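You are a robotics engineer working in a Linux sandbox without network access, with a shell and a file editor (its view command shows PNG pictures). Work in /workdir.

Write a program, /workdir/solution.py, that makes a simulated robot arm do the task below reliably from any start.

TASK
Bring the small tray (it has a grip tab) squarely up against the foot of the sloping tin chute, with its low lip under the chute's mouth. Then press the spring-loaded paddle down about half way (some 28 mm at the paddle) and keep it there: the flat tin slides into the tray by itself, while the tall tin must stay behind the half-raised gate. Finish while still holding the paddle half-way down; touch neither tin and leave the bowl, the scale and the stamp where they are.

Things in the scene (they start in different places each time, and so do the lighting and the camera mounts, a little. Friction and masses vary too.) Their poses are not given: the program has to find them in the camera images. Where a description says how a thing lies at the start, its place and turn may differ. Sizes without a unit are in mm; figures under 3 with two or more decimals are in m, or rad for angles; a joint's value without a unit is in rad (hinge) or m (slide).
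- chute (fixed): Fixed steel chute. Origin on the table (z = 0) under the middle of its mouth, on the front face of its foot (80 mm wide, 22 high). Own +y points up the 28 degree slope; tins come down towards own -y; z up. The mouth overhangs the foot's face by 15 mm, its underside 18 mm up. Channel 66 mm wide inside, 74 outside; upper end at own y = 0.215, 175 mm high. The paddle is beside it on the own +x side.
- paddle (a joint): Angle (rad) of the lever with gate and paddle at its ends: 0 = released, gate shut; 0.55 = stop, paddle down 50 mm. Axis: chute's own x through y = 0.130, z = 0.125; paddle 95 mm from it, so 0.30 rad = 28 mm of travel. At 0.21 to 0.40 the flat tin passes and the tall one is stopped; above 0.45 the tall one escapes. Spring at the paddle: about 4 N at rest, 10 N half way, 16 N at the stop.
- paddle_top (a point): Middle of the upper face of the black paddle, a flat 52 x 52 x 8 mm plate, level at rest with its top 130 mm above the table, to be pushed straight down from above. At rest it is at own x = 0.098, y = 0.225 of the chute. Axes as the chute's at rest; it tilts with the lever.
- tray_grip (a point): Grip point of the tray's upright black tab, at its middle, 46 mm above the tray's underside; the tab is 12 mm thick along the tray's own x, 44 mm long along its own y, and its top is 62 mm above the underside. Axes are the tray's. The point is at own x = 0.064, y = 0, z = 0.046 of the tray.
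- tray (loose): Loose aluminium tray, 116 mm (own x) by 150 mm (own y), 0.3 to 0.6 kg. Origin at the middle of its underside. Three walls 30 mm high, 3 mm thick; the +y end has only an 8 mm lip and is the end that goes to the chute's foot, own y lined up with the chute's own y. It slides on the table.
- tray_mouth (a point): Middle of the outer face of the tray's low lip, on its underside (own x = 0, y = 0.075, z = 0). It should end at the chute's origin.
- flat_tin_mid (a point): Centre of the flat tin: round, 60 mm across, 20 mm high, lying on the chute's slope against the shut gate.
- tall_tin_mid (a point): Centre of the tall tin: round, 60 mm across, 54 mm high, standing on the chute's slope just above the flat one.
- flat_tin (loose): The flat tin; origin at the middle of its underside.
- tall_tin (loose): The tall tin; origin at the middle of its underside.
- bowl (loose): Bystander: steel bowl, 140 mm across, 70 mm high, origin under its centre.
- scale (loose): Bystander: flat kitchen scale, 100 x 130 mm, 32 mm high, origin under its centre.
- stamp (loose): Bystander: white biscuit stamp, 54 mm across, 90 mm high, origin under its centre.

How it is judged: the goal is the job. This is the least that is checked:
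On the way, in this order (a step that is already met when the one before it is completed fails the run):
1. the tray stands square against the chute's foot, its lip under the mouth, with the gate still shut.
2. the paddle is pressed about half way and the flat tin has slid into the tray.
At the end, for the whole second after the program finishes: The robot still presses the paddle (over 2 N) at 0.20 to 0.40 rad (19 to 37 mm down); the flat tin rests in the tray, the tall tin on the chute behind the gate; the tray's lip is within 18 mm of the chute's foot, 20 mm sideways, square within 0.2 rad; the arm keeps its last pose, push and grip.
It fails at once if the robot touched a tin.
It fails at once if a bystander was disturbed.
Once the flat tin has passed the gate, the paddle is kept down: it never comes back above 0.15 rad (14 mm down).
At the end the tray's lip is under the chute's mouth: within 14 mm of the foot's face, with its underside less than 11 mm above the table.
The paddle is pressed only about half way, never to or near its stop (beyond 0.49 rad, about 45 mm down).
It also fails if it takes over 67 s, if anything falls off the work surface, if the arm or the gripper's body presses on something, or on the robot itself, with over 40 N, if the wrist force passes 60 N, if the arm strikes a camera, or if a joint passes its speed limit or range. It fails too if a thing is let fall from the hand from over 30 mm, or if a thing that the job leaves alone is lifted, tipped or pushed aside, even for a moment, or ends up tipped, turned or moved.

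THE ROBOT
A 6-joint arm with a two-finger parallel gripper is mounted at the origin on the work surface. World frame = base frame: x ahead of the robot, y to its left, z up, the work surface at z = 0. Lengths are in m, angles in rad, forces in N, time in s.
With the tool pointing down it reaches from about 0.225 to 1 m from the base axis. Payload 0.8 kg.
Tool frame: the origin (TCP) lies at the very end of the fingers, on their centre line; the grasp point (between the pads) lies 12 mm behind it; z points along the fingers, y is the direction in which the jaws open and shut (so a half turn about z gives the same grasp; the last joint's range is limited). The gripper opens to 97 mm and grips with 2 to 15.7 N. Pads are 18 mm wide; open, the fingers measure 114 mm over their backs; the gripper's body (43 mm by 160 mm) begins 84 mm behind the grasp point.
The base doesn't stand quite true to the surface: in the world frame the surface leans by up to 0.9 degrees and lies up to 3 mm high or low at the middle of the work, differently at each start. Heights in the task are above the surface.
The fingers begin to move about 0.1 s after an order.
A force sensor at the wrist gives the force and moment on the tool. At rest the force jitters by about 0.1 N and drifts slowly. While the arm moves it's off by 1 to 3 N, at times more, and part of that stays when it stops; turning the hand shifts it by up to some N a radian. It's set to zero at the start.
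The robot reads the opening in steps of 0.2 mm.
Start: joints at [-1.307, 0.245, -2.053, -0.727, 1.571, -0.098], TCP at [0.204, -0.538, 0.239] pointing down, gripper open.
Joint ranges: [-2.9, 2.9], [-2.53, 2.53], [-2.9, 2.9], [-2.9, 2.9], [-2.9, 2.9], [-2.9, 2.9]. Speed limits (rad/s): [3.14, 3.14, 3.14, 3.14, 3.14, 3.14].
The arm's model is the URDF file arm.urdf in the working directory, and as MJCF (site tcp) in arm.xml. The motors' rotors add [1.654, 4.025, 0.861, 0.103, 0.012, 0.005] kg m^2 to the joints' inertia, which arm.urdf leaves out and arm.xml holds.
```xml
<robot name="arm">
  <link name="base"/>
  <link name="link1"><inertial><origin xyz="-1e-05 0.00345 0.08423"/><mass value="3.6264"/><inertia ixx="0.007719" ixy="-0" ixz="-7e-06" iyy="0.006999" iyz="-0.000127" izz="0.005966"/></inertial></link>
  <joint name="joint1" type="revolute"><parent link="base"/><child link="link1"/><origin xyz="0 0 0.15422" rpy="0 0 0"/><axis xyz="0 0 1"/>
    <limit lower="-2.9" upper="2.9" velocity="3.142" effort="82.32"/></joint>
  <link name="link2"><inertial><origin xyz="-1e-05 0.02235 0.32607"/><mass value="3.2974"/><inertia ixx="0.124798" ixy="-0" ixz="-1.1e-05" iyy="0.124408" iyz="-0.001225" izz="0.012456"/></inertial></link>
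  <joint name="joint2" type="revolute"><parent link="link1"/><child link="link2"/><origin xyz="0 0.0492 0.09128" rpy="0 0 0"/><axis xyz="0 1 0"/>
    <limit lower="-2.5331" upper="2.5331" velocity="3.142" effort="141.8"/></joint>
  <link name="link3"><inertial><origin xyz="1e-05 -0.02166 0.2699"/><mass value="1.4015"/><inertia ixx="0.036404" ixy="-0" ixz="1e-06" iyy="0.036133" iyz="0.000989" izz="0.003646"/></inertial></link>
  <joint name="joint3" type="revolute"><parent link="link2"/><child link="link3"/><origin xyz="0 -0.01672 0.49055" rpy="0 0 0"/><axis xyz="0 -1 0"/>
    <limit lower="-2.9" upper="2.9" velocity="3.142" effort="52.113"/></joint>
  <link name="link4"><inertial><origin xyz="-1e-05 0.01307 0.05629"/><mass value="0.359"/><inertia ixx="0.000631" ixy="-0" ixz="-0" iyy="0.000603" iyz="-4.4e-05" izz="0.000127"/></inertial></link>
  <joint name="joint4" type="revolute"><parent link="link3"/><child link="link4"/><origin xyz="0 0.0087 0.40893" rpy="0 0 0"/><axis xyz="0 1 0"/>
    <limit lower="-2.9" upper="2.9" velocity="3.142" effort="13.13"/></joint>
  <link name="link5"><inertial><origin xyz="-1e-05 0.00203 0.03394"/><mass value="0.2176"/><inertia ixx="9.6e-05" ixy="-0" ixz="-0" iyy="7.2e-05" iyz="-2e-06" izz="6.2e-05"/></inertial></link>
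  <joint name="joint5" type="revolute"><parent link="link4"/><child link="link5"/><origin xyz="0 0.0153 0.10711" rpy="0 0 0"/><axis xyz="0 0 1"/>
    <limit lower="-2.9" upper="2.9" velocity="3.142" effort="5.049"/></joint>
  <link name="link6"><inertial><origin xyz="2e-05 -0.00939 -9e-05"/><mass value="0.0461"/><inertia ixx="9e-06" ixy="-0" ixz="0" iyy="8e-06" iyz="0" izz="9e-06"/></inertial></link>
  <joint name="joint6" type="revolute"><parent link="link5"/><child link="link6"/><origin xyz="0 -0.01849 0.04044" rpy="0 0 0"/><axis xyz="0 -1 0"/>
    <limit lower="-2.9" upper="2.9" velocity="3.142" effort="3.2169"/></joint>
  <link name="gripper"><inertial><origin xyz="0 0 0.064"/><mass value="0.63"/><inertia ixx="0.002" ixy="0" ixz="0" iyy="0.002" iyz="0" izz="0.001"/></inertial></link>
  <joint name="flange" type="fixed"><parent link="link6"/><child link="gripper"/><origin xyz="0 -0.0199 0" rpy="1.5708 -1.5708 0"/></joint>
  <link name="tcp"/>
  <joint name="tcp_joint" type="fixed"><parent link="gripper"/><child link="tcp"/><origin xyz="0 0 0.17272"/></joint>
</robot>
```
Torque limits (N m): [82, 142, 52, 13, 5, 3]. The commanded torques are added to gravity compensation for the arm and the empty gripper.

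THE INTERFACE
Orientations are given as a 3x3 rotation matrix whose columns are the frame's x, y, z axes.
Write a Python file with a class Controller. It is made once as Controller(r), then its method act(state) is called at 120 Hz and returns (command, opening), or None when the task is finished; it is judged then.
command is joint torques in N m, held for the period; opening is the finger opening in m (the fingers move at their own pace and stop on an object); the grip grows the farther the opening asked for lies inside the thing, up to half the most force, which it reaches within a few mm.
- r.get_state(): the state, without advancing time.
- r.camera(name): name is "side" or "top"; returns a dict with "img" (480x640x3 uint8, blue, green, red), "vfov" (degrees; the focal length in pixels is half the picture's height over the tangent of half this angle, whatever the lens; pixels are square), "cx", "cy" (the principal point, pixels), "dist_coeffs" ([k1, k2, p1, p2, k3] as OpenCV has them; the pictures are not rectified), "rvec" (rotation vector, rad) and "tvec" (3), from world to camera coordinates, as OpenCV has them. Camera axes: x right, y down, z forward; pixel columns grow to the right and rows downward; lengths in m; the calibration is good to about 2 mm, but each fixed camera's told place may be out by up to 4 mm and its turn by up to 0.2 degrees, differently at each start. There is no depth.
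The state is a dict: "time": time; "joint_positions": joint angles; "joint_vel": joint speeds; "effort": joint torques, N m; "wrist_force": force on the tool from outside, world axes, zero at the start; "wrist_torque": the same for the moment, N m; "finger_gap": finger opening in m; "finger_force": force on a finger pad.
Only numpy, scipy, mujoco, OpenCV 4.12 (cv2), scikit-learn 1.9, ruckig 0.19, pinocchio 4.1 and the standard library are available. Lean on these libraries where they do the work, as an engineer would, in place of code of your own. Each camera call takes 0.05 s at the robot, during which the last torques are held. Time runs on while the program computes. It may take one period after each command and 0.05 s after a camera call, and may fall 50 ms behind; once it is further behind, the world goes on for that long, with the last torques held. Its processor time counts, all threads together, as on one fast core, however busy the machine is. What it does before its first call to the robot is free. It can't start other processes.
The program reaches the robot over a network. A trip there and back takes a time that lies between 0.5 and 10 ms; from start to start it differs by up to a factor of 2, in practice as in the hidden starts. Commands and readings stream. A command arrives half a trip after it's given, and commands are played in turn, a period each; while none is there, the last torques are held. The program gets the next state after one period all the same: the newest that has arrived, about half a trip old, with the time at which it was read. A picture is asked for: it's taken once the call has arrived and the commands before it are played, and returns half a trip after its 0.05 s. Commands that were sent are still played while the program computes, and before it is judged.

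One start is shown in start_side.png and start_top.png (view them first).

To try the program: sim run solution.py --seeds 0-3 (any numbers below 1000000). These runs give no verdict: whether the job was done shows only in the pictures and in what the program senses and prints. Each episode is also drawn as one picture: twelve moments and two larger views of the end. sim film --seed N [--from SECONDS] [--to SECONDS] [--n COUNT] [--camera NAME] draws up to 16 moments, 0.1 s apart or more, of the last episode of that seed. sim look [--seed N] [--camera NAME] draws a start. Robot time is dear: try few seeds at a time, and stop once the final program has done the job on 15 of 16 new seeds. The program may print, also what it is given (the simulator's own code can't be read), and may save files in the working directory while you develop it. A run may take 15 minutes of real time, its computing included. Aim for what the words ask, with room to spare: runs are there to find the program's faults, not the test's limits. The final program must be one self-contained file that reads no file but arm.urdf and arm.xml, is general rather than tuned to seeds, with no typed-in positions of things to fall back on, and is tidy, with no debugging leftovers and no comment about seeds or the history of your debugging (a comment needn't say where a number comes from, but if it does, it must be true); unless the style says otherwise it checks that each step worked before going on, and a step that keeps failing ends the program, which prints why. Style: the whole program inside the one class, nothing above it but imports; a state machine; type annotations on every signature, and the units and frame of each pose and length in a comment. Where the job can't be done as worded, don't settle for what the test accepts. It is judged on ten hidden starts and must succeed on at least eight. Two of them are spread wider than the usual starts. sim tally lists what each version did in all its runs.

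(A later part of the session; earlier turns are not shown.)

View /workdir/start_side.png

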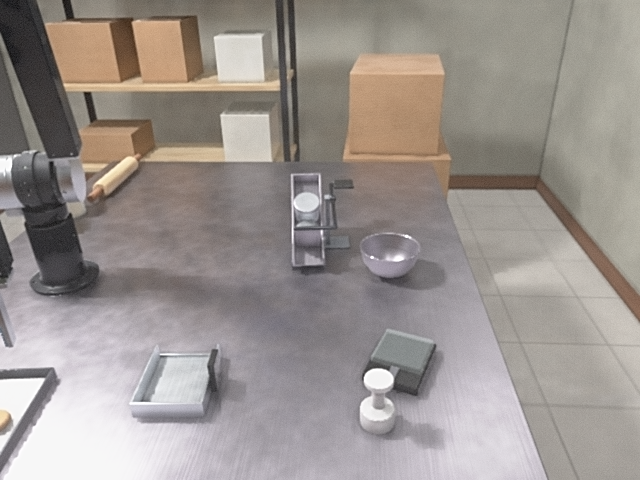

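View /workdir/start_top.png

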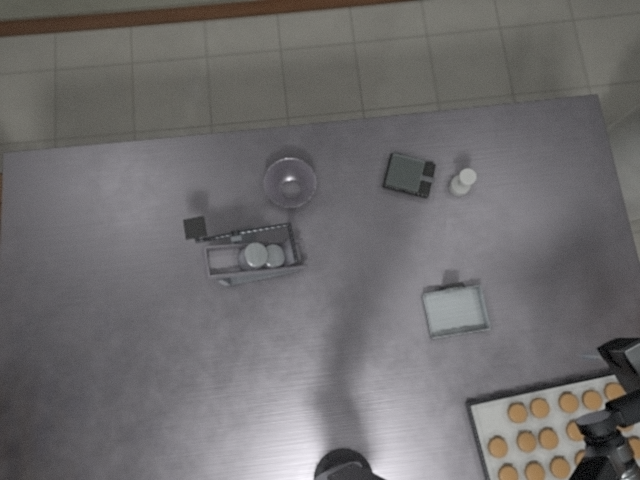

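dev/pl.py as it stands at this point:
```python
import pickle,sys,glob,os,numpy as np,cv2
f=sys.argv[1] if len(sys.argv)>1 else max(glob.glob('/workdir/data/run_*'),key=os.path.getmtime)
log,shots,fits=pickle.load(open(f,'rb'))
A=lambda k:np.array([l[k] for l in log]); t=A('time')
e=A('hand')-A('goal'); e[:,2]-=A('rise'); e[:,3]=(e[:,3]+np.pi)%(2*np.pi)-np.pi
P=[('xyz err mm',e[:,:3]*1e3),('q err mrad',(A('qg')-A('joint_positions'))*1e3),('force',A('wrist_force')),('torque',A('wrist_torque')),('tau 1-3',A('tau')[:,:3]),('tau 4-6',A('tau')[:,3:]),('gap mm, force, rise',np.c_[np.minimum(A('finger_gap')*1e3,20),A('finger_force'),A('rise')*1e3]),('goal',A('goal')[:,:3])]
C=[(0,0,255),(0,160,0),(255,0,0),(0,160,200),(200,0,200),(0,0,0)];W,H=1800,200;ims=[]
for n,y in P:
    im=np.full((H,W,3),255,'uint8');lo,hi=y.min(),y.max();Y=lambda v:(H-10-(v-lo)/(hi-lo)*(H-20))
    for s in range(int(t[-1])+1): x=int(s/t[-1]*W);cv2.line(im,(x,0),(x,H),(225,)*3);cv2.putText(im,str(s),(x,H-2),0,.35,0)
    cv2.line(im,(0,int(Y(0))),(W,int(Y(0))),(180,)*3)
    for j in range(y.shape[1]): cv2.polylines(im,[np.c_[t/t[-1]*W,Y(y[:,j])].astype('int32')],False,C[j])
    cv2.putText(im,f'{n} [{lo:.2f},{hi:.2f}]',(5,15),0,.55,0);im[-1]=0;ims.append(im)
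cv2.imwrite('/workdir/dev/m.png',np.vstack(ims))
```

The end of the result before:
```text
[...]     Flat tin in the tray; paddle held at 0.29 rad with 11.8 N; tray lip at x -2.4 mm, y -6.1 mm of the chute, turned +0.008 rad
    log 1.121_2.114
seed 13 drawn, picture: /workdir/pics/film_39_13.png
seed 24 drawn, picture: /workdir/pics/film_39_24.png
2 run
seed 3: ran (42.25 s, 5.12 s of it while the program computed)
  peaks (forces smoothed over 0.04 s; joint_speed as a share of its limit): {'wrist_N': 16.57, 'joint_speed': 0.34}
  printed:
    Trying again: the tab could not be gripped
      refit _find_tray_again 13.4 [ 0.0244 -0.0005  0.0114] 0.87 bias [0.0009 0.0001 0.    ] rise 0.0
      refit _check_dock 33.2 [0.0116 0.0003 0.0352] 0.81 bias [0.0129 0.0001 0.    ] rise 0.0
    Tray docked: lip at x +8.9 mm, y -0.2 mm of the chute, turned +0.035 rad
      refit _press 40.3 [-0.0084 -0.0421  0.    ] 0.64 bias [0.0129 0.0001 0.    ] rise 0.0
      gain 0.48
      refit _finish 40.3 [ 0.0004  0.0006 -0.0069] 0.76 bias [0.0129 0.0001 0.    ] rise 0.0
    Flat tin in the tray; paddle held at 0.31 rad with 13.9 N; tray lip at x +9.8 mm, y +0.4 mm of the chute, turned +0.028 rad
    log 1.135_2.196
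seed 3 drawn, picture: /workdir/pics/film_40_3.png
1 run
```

```bash
cd /workdir; sed -i 's/\[.012,0,0\]/[-.013,0,0]/; /hasattr(s,.g.)/d' dev/fault.py; cat dev/trial.py dev/fault.py > dev/trial_fault.py; sim run dev/trial_fault.py --seeds 14; python dev/pl.py; awk 'length>120{print FILENAME": "FNR}' solution.py; sed -n 1,420p solution.py
```

View /workdir/dev/m.png

```text
seed 14: ran (46.98 s, 4.79 s of it while the program computed)
  peaks (forces smoothed over 0.04 s; joint_speed as a share of its limit): {'wrist_N': 12.58, 'joint_speed': 0.26}
  printed:
      refit _check_dock 21.6 [-0.0154 -0.0033 -0.0146] 0.87 bias [-0.0128  0.      0.    ] rise 0.0
    Trying again: the tray is not square against the foot
      refit _check_dock 38.0 [ 0.0019 -0.0023  0.0042] 0.89 bias [0.0027 0.0024 0.    ] rise 0.0
    Tray docked: lip at x +1.2 mm, y -2.5 mm of the chute, turned +0.004 rad
      refit _press 45.1 [ 0.0054 -0.039   0.    ] 0.62 bias [0.0027 0.0024 0.    ] rise 0.0
      gain 0.5
      refit _finish 45.1 [-0.0003  0.0019  0.0011] 0.88 bias [0.0027 0.0024 0.    ] rise 0.0
    Flat tin in the tray; paddle held at 0.28 rad with 11.7 N; tray lip at x +1.2 mm, y -0.6 mm of the chute, turned +0.005 rad
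    log 1.137_2.145
seed 14 drawn, picture: /workdir/pics/film_41_14.png
1 run
solution.py: 326
import itertools
from collections.abc import Callable, Generator
from typing import NamedTuple

import cv2
import mujoco
import numpy as np
import ruckig
from numpy.typing import ArrayLike
from scipy import optimize, spatial


class Controller:
    """Slides the tray to the chute by its tab, then holds the paddle half way down.

    A state machine: each state is a generator that yields once per control period and
    returns the next state. Units are m, rad, N and s unless a comment says otherwise.
    A *pose* is (x m, y m, yaw rad) of a thing on the table, in the world frame.
    A *hand pose* is (x m, y m, z m, yaw rad) of the downward TCP, in the world frame;
    its yaw is that of the tool's x axis, so the jaws move at right angles to it.
    """

    class Failure(Exception):
        """A step that could not be made to work."""

    class View(NamedTuple):
        """One camera's picture, reduced to what the edge matching needs."""
        matrix: np.ndarray    # 3x3 pinhole matrix, px
        distortion: np.ndarray
        rotation: np.ndarray  # 3x3, world to camera
        eye: np.ndarray       # lens position, world frame, m
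        gradient: np.ndarray  # rows x columns x 2, brightness gradient over its local level
        darkness: np.ndarray  # rows x columns, -1 to 1, how much darker than the surroundings

    class Shape(NamedTuple):
        """A thing's solids and points on their edges, in its own frame."""
        model: mujoco.MjModel
        data: mujoco.MjData
        points: np.ndarray    # n x 3, m
        tangents: np.ndarray  # n x 3, unit vectors
        spots: np.ndarray     # k x 4: a point (m), then 1 if it looks dark or -1 if lighter; may be empty
        circular: bool        # its yaw doesn't show

    class Fit(NamedTuple):
        """Where a shape matches the pictures."""
        pose: np.ndarray      # (x m, y m, yaw rad), world frame, by the top camera's calibration
        shift: np.ndarray     # px by which the side camera's calibration disagrees with that
        score: float

    PERIOD = 1 / 120                          # s

    # Geometry, m, in the own frame of the thing named.
    TRAY_GRIP = np.array([0.064, 0.0, 0.046])
    TRAY_LIP = np.array([0.0, 0.075, 0.0])
    TRAY_OUTLINE = (((0.0, 0.0), (0.058, 0.075)),     # (centre, half sizes): the tray,
                    ((0.068, 0.0), (0.020, 0.022)))   # and its tab with the fingers on it
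    TAB_THICKNESS = 0.012
    PADDLE_TOP = np.array([0.098, 0.225, 0.130])      # chute frame
    LEVER_AXIS = np.array([0.0, 0.130, 0.125])        # chute frame
    FINGER_THICKNESS = 0.0085
    SLOPE = np.radians(28.0)                          # rad

    # Vision.
    EDGE_STEP = 0.005                         # m between model points along an edge
    SEARCH_X = (0.10, 1.05)                   # m, world frame: the arm's working area
    SEARCH_Y = (-0.75, 0.75)
    SEARCH_CELL = 0.005                       # m
    SIDE_SHIFTS = np.mgrid[-11:12, -11:12].reshape(2, -1).T   # px by which the cameras may disagree
    DARK_WEIGHT = 0.5                         # of the black tab's contrast, against the edges
    SHIFT_COST = np.array([0.006, 0.002])     # score per px^2 that a shift differs from the chute's
    MIN_SCORE = 0.35                          # least score of a thing that is seen
    MIN_TIN_GAIN = 0.12                       # least rise in response where the flat tin arrives

    # Motion. Limits are (m/s, m/s^2, rad/s, rad/s^2).
    FREE = (0.30, 0.7, 1.0, 2.5)
    NEAR = (0.10, 0.4, 0.5, 1.5)
    SLIDE = (0.06, 0.15, 0.25, 0.6)
    PRESS = (0.025, 0.15, 0.2, 0.5)
    FEEL = (0.012, 0.1, 0.2, 0.5)
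    TRAVEL_Z = 0.23                           # m, TCP height that clears everything
    ABOVE_TAB_Z = 0.085                       # m, TCP height from which the tab is approached
    GRIP_Z = 0.040                            # m, TCP height on the tab, above the tray's wall
    PADDLE_SEARCH = 0.018                     # m above and below the paddle's nominal height
    TAB_OPENING = (0.032, 0.044)              # m, narrowest and widest opening around the tab
    STAGING_GAP = 0.050                       # m from lip to foot before the final approach
    OVERTRAVEL = 0.018                        # m that the hand may aim past the foot
    CLEARANCE = 0.035                         # m wanted between the tray and other things
    DOCK_TOLERANCE = np.array([0.009, 0.008, 0.07])   # sideways m, forward m, turn rad
    PRESS_ANGLE = 0.30                        # rad, lever half way
    PRESS_GIVE = 0.002                        # m that the arm gives under the spring
    PRESS_TRIM = 0.06                         # rad, most that the press is corrected by
    BLOCKED_FORCE = 6.0                       # N, a finger has come down on something
    STUCK_FORCE = 10.0                        # N, the sliding tray has run into something
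    FOOT_FORCE = 5.0                          # N, the tray is seated against the foot
    TOUCH_FORCE = 2.5                         # N, the fingers are on the paddle
    SLIDE_FORCE = 0.5                         # N, downward on the tray while it slides
    SLIDE_YIELD = 0.002                       # m/s of rise per N more than that
    TRIES = 3

    # Servo; the gains are per unit of inertia.
    STIFFNESS = 500.0                         # 1/s^2
    DAMPING = 36.0                            # 1/s
    INTEGRAL = 2500.0                         # 1/s^3
    FRICTION = np.array([3.2, 6.0, 2.6, 0.6, 0.05, 0.2])            # N m, fed forward
    TORQUE_LIMIT = np.array([82.0, 142.0, 52.0, 13.0, 5.0, 3.0])    # N m

    def __init__(self, r: object) -> None:
        cv2.setNumThreads(1)
        self.robot = r
        self.arm = mujoco.MjModel.from_xml_path("arm.xml")
        self.arm.opt.gravity[:] = 0.0         # the robot compensates gravity itself
        self.arm_data = mujoco.MjData(self.arm)
        self.shapes = self._build_shapes()
        self.fits: dict[str, Controller.Fit] = {}
        self.attempts: dict[str, int] = {}
        self.bias = np.zeros(3)               # m, world frame: true place less the place seen
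        self.hand_turn = 0.0                  # rad, hand's yaw less the tray's
        self.tab_opening = self.TAB_OPENING[1]

        self.sensed = r.get_state()
        self.dt = self.PERIOD
        self.force = np.zeros(3)              # N, world frame, smoothed
        self.force_zero = np.zeros(3)
        self.q_goal = np.array(self.sensed["joint_positions"], float)
        self.integral = np.zeros(6)           # N m
        self.goal = self._hand()              # hand pose, with its rates below
        self.goal_speed = np.zeros(4)
        self.goal_accel = np.zeros(4)
        self.rise = 0.0                       # m added to the goal's z to follow the table
        self.sliding = False
        self.opening = float(self.sensed["finger_gap"])
        self.state = self._survey()

    def act(self, state: dict) -> tuple[np.ndarray, float] | None:
        """Advance the state machine by one period; gives (torques N m, opening m) or None."""
        self.dt = float(np.clip(state["time"] - self.sensed["time"], 0.0, 2 * self.PERIOD))
        self.sensed = state
        self.force += 0.25 * (np.asarray(state["wrist_force"]) - self.force)
        while self.state is not None:
            try:
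                next(self.state)
                return self._servo(), self.opening
            except StopIteration as transition:
                self.state = transition.value
            except self.Failure as failure:
                print(f"Stopped at {state['time']:.1f} s: {failure}")
                self.state = None
        return None

    # ---------------------------------------------------------------- states

    def _survey(self) -> Generator:
        """Find all the things before the arm moves."""
        views = yield from self._look(4)
        self.fits = self._find_all(views)
        for name, fit in self.fits.items():
            if fit.score < self.MIN_SCORE:
                self._retry(f"the {name} cannot be found")
                return self._survey()

        # Across the side camera's view, split the difference between the two calibrations.
        side, tray = views["side"], self.fits["tray"]
        metres_per_pixel = np.linalg.norm(self._place(tray.pose, self.TRAY_GRIP) - side.eye) / side.matrix[0, 0]
        self.bias = 0.5 * tray.shift[0] * metres_per_pixel * side.rotation[0] * [1, 1, 0]
        yield from self._wait(0.1)
        return self._grip_tab(tray.pose, 0.0)

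    def _grip_tab(self, tray: np.ndarray, extra_opening: float) -> Generator:
        """Come down over the tab of the tray at a pose, extra_opening (m) wider, and grip it."""
        tab = self._place(tray, self.TRAY_GRIP)
        room = min(np.linalg.norm(points - tab[:2], axis=1).min() for points in self._obstacles())
        # The opening that leaves a finger midway between the tab and the nearest thing.
        midway = room + self.TAB_THICKNESS / 2 - self.FINGER_THICKNESS
        self.opening = self.tab_opening = float(np.clip(midway, *self.TAB_OPENING)) + extra_opening
        self.hand_turn = self._jaw_yaw(tab, tray[2] + np.pi / 2) - tray[2]
        grip = self._hand_on_tab(tray)
        yield from self._move(self._at_height(grip, self.TRAVEL_Z), self.FREE)
        yield from self._move(self._at_height(grip, self.ABOVE_TAB_Z), self.FREE)
        yield from self._tare()
        blocked = yield from self._move(grip, self.SLIDE, lambda: self._load()[2] > self.BLOCKED_FORCE)
        if not blocked:
            yield from self._tare()
            self.opening = 0.0
            yield from self._wait(0.7)
            if self._holds_tab():
                return self._slide_tray(tray)
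        yield from self._let_go()
        self._retry("the tab could not be gripped")
        return self._find_tray_again(tray, extra_opening + 0.008)

    def _find_tray_again(self, guess: np.ndarray, extra_opening: float) -> Generator:
        """Look for the tray near a pose, to grip it anew with extra_opening (m)."""
        views = yield from self._look_from_paddle()
        tray = self._refit(self.shapes["tray"], views, guess, (0.04, 0.04, 0.3))
        if tray.score < self.MIN_SCORE:
            self._retry("the tray is lost")
            return self._find_tray_again(guess, extra_opening)
        return self._grip_tab(tray.pose, extra_opening)

    def _slide_tray(self, tray: np.ndarray) -> Generator:
        """Slide the tray from a pose, clear of the other things, to just in front of the chute."""
        route = self._plan_route(tray, self._tray_goal(self.STAGING_GAP))
        self.sliding = True
        for target in route:
            blocked = yield from self._move(self._hand_on_tab(target), self.SLIDE,
                                            lambda: np.linalg.norm(self._load()[:2]) > self.STUCK_FORCE)
            if blocked or not self._holds_tab():
                guess = self._tray_in_hand()
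                yield from self._let_go()
                self._retry("the tray stuck or slipped on its way")
                return self._find_tray_again(guess, 0.0)
        return self._dock_tray()

    def _dock_tray(self) -> Generator:
        """Push the tray on until it meets the foot, then let go of it."""
        ahead = self._turn(self.fits["chute"].pose[2])[:, 1]
        yield from self._move(self._hand_on_tab(self._tray_goal(self.STAGING_GAP / 2)), self.SLIDE)
        self.sliding = False
        yield from self._tare()
        yield from self._move(self._hand_on_tab(self._tray_goal(-self.OVERTRAVEL)), self.FEEL,
                              lambda: -self._load() @ ahead > self.FOOT_FORCE)
        yield from self._let_go()
        return self._check_dock()

    def _check_dock(self) -> Generator:
        """See that the tray stands square against the foot; if not, dock it again."""
        views = yield from self._look_from_paddle()
        goal = self._tray_goal(0.0)
        tray = self._refit(self.shapes["tray"], views, goal, (0.016, 0.016, 0.12))
        error = self._dock_error(tray.pose)
        if tray.score < self.MIN_SCORE:
            self._retry("the tray is not at the chute")
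            return self._find_tray_again(goal, 0.0)
        if np.any(np.abs(error) > self.DOCK_TOLERANCE):
            self._retry("the tray is not square against the foot")
            # The tab is sideways where the hand put it, so its offset is the cameras' error.
            across = self._turn(goal[2])[:, 0]
            offset = self._place(goal, self.TRAY_GRIP) - self._place(tray.pose, self.TRAY_GRIP)
            self.bias += across * (offset @ across)
            return self._grip_tab(tray.pose, 0.0)
        print(f"Tray docked: {self._describe(error)}")
        return self._touch_paddle(tray.pose, views)

    def _touch_paddle(self, tray: np.ndarray, before: dict[str, View]) -> Generator:
        """Feel for the paddle with shut fingers; tray is a pose, before shows the tray empty."""
        self.opening = 0.0
        yield from self._move(self._hand_on_paddle(0.0, self.PADDLE_SEARCH), self.NEAR)
        yield from self._tare()
        touched = yield from self._move(self._hand_on_paddle(0.0, -self.PADDLE_SEARCH), self.FEEL,
                                        lambda: self._load()[2] > self.TOUCH_FORCE)
        if not touched:
            yield from self._move(self._at_height(self.goal, self.TRAVEL_Z), self.NEAR)
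            self._retry("the paddle was not felt")
            return self._touch_paddle(tray, before)
        return self._press(self._hand()[2] - self.PADDLE_TOP[2], 0.0, tray, before)

    def _press(self, height: float, trim: float, tray: np.ndarray, before: dict[str, View]) -> Generator:
        """Press half way plus trim (rad) on a paddle that is height (m) above nominal, and check it."""
        yield from self._move(self._hand_on_paddle(self.PRESS_ANGLE + trim, height - self.PRESS_GIVE), self.PRESS)
        yield from self._wait(1.5)
        views = yield from self._look(3)
        angle = self._lever_angle(views["side"])
        if self._load()[2] < self.TOUCH_FORCE:
            raise self.Failure("the fingers slipped off the paddle")
        if abs(angle - self.PRESS_ANGLE) > self.PRESS_TRIM:
            self._retry("the paddle is not half way down")
            trim += self.PRESS_ANGLE - angle
        elif self._tin_gain(tray, before, views) < self.MIN_TIN_GAIN:
            self._retry("the flat tin is not in the tray")
            trim += (self.PRESS_ANGLE + self.PRESS_TRIM - angle) / 2
        else:
            return self._finish(angle, tray, views)
        return self._press(height, float(np.clip(trim, -self.PRESS_TRIM, self.PRESS_TRIM)), tray, before)

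    def _finish(self, angle: float, tray: np.ndarray, views: dict[str, View]) -> Generator:
        """Report the lever's angle (rad) and where the tin has left the tray (a pose); keep pressing."""
        error = self._dock_error(self._refit(self.shapes["tray"], views, tray, (0.004, 0.012, 0.06)).pose)
        yield from self._wait(0.5)
        print(f"Flat tin in the tray; paddle held at {angle:.2f} rad with {self._load()[2]:.1f} N; "
              f"tray {self._describe(error)}")

    # ---------------------------------------------------------------- steps that the states share

    def _look_from_paddle(self) -> Generator:
        """Park above the paddle, where the arm leaves the tray in sight; returns the views."""
        yield from self._move(self._at_height(self._hand_on_paddle(0.0, 0.0), self.TRAVEL_Z), self.FREE)
        return (yield from self._look(3))

    def _let_go(self) -> Generator:
        """Open the fingers and rise straight up."""
        self.sliding = False
        self.opening = self.tab_opening
        yield from self._wait(0.6)
        self.goal[2] += self.rise
        self.rise = 0.0
        yield from self._move(self._at_height(self.goal, self.ABOVE_TAB_Z), self.NEAR)
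        yield from self._move(self._at_height(self.goal, self.TRAVEL_Z), self.FREE)

    def _holds_tab(self) -> bool:
        """Whether the fingers squeeze something as thick as the tab."""
        return abs(self.sensed["finger_gap"] - self.TAB_THICKNESS) < 0.005 and self.sensed["finger_force"] > 3.0

    def _retry(self, reason: str) -> None:
        """Count a failed attempt, and give up once the same thing has failed too often."""
        self.attempts[reason] = self.attempts.get(reason, 0) + 1
        if self.attempts[reason] >= self.TRIES:
            raise self.Failure(reason)
        print(f"Trying again: {reason}")

    # ---------------------------------------------------------------- task geometry

    def _tray_goal(self, gap: float) -> np.ndarray:
        """Pose of the tray when square to the chute with its lip gap (m) short of the foot."""
        chute = self.fits["chute"].pose
        return np.r_[self._place(chute, -self.TRAY_LIP - [0.0, gap, 0.0])[:2], chute[2]]

    def _dock_error(self, tray: np.ndarray) -> np.ndarray:
        """The lip of a tray pose in the chute's frame: (sideways m, forward m, turn rad)."""
        chute = self.fits["chute"].pose
        lip = (self._place(tray, self.TRAY_LIP) - [chute[0], chute[1], 0.0]) @ self._turn(chute[2])
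        return np.r_[lip[:2], self._wrap(tray[2] - chute[2])]

    @staticmethod
    def _describe(error: np.ndarray) -> str:
        """A dock error (sideways m, forward m, turn rad) in words."""
        return f"lip at x {1000 * error[0]:+.1f} mm, y {1000 * error[1]:+.1f} mm of the chute, turned {error[2]:+.3f} rad"

    def _hand_on_tab(self, tray: np.ndarray) -> np.ndarray:
        """Hand pose that holds the tab of a tray at a pose."""
        tab = self._place(tray, self.TRAY_GRIP) + self.bias
        yaw = tray[2] + self.hand_turn
        return np.r_[tab[:2], self.GRIP_Z, self.goal[3] + self._wrap(yaw - self.goal[3])]

    def _tray_in_hand(self) -> np.ndarray:
        """Pose that the tray has if it sits in the hand as it was gripped."""
        hand = self._hand()
        yaw = hand[3] - self.hand_turn
        return np.r_[(hand[:3] - self.bias - self._turn(yaw) @ self.TRAY_GRIP)[:2], yaw]

    def _swing(self, points: np.ndarray, angle: float) -> np.ndarray:
        """Where points of the released lever (chute frame, m) are once it is pressed by angle (rad)."""
        return self.LEVER_AXIS + (points - self.LEVER_AXIS) @ cv2.Rodrigues(np.array([angle, 0.0, 0.0]))[0]

    def _hand_on_paddle(self, angle: float, height: float) -> np.ndarray:
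        """Hand pose that holds the lever at angle (rad), raised by height (m).

        The tilted paddle bears on the fingertips' edge nearest the axis, so that edge follows the arc.
        The gripper's body lies along the chute, clear of it.
        """
        chute = self.fits["chute"].pose
        edge = np.array([0.0, self.FINGER_THICKNESS, 0.0])
        tip = self._place(chute, self._swing(self.PADDLE_TOP - edge, angle) + edge) + self.bias
        return np.r_[tip[:2], tip[2] + height, self._jaw_yaw(tip, chute[2])]

    @staticmethod
    def _at_height(hand: np.ndarray, z: float) -> np.ndarray:
        """A hand pose moved to height z (m)."""
        return np.r_[hand[:2], z, hand[3]]

    @staticmethod
    def _wrap(angle: float) -> float:
        """An angle (rad) brought into -pi to pi."""
        return (angle + np.pi) % (2 * np.pi) - np.pi

    @staticmethod
    def _jaw_yaw(point: np.ndarray, yaw: float) -> float:
        """Yaw (rad), or its half turn, whichever keeps the last joint nearer zero at a world point (m)."""
        bearing = np.arctan2(point[1], point[0])
        return bearing + (yaw - bearing + np.pi / 2) % np.pi - np.pi / 2

    def _obstacles(self) -> list[np.ndarray]:
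        """For each thing but the tray, points on its edges seen from above (n x 2, world frame, m)."""
        return [self._place(fit.pose, self.shapes[name].points)[::2, :2]
                for name, fit in self.fits.items() if name != "tray"]

    def _plan_route(self, start: np.ndarray, end: np.ndarray) -> list[np.ndarray]:
        """Tray poses leading from start to end, by a detour if that keeps further from things."""
        end = np.r_[end[:2], start[2] + self._wrap(end[2] - start[2])]
        obstacles = self._obstacles()

        def clearance(poses: np.ndarray) -> np.ndarray:
            """Least distance (m) from the tray, over the poses, to each other thing."""
            c, s = np.cos(poses[:, 2:]), np.sin(poses[:, 2:])
            distances = []
            for points in obstacles:
                dx, dy = points[:, 0] - poses[:, :1], points[:, 1] - poses[:, 1:2]
                x, y = c * dx + s * dy, c * dy - s * dx
                distances.append(min(np.maximum(np.abs(x - cx) - hx, np.abs(y - cy) - hy).min()
                                     for (cx, cy), (hx, hy) in self.TRAY_OUTLINE))
            return np.array(distances)

        def along(route: list[np.ndarray]) -> np.ndarray:
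            """Poses spread along a route."""
            return np.vstack([np.linspace(a, b, 30 // len(route)) for a, b in itertools.pairwise([start, *route])])

        def squeeze(route: list[np.ndarray]) -> float:
            """By how much (m) a route falls short of the wanted clearances."""
            return float(np.maximum(wanted - clearance(along(route)), 0.0).sum())

        def cost(route: list[np.ndarray]) -> float:
            """Length of a route (m), plus a penalty for passing close to things."""
            return np.linalg.norm(np.diff([start, *route], axis=0) * [1, 1, 0.1], axis=1).sum() + 20 * squeeze(route)

        wanted = np.minimum(self.CLEARANCE, clearance(np.array([start, end])))
        if squeeze([end]) < 0.003:
            return [end]
        shares, offsets = (0.0, 0.5, 1.0), np.linspace(-0.08, 0.08, 5)
        route = min(([start + (end - start) * [share, share, turn] + [dx, dy, 0.0], end]
                     for share, turn, dx, dy in itertools.product(shares, shares, offsets, offsets)), key=cost)
        if np.any(clearance(along(route)) < np.minimum(wanted - 0.005, 0.005)):
            raise self.Failure("there is no clear way for the tray")
        return route

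    # ---------------------------------------------------------------- motion

    def _wait(self, seconds: float) -> Generator:
        """Hold the goal for a time."""
        until = self.sensed["time"] + seconds
        while self.sensed["time"] < until:
            yield
```

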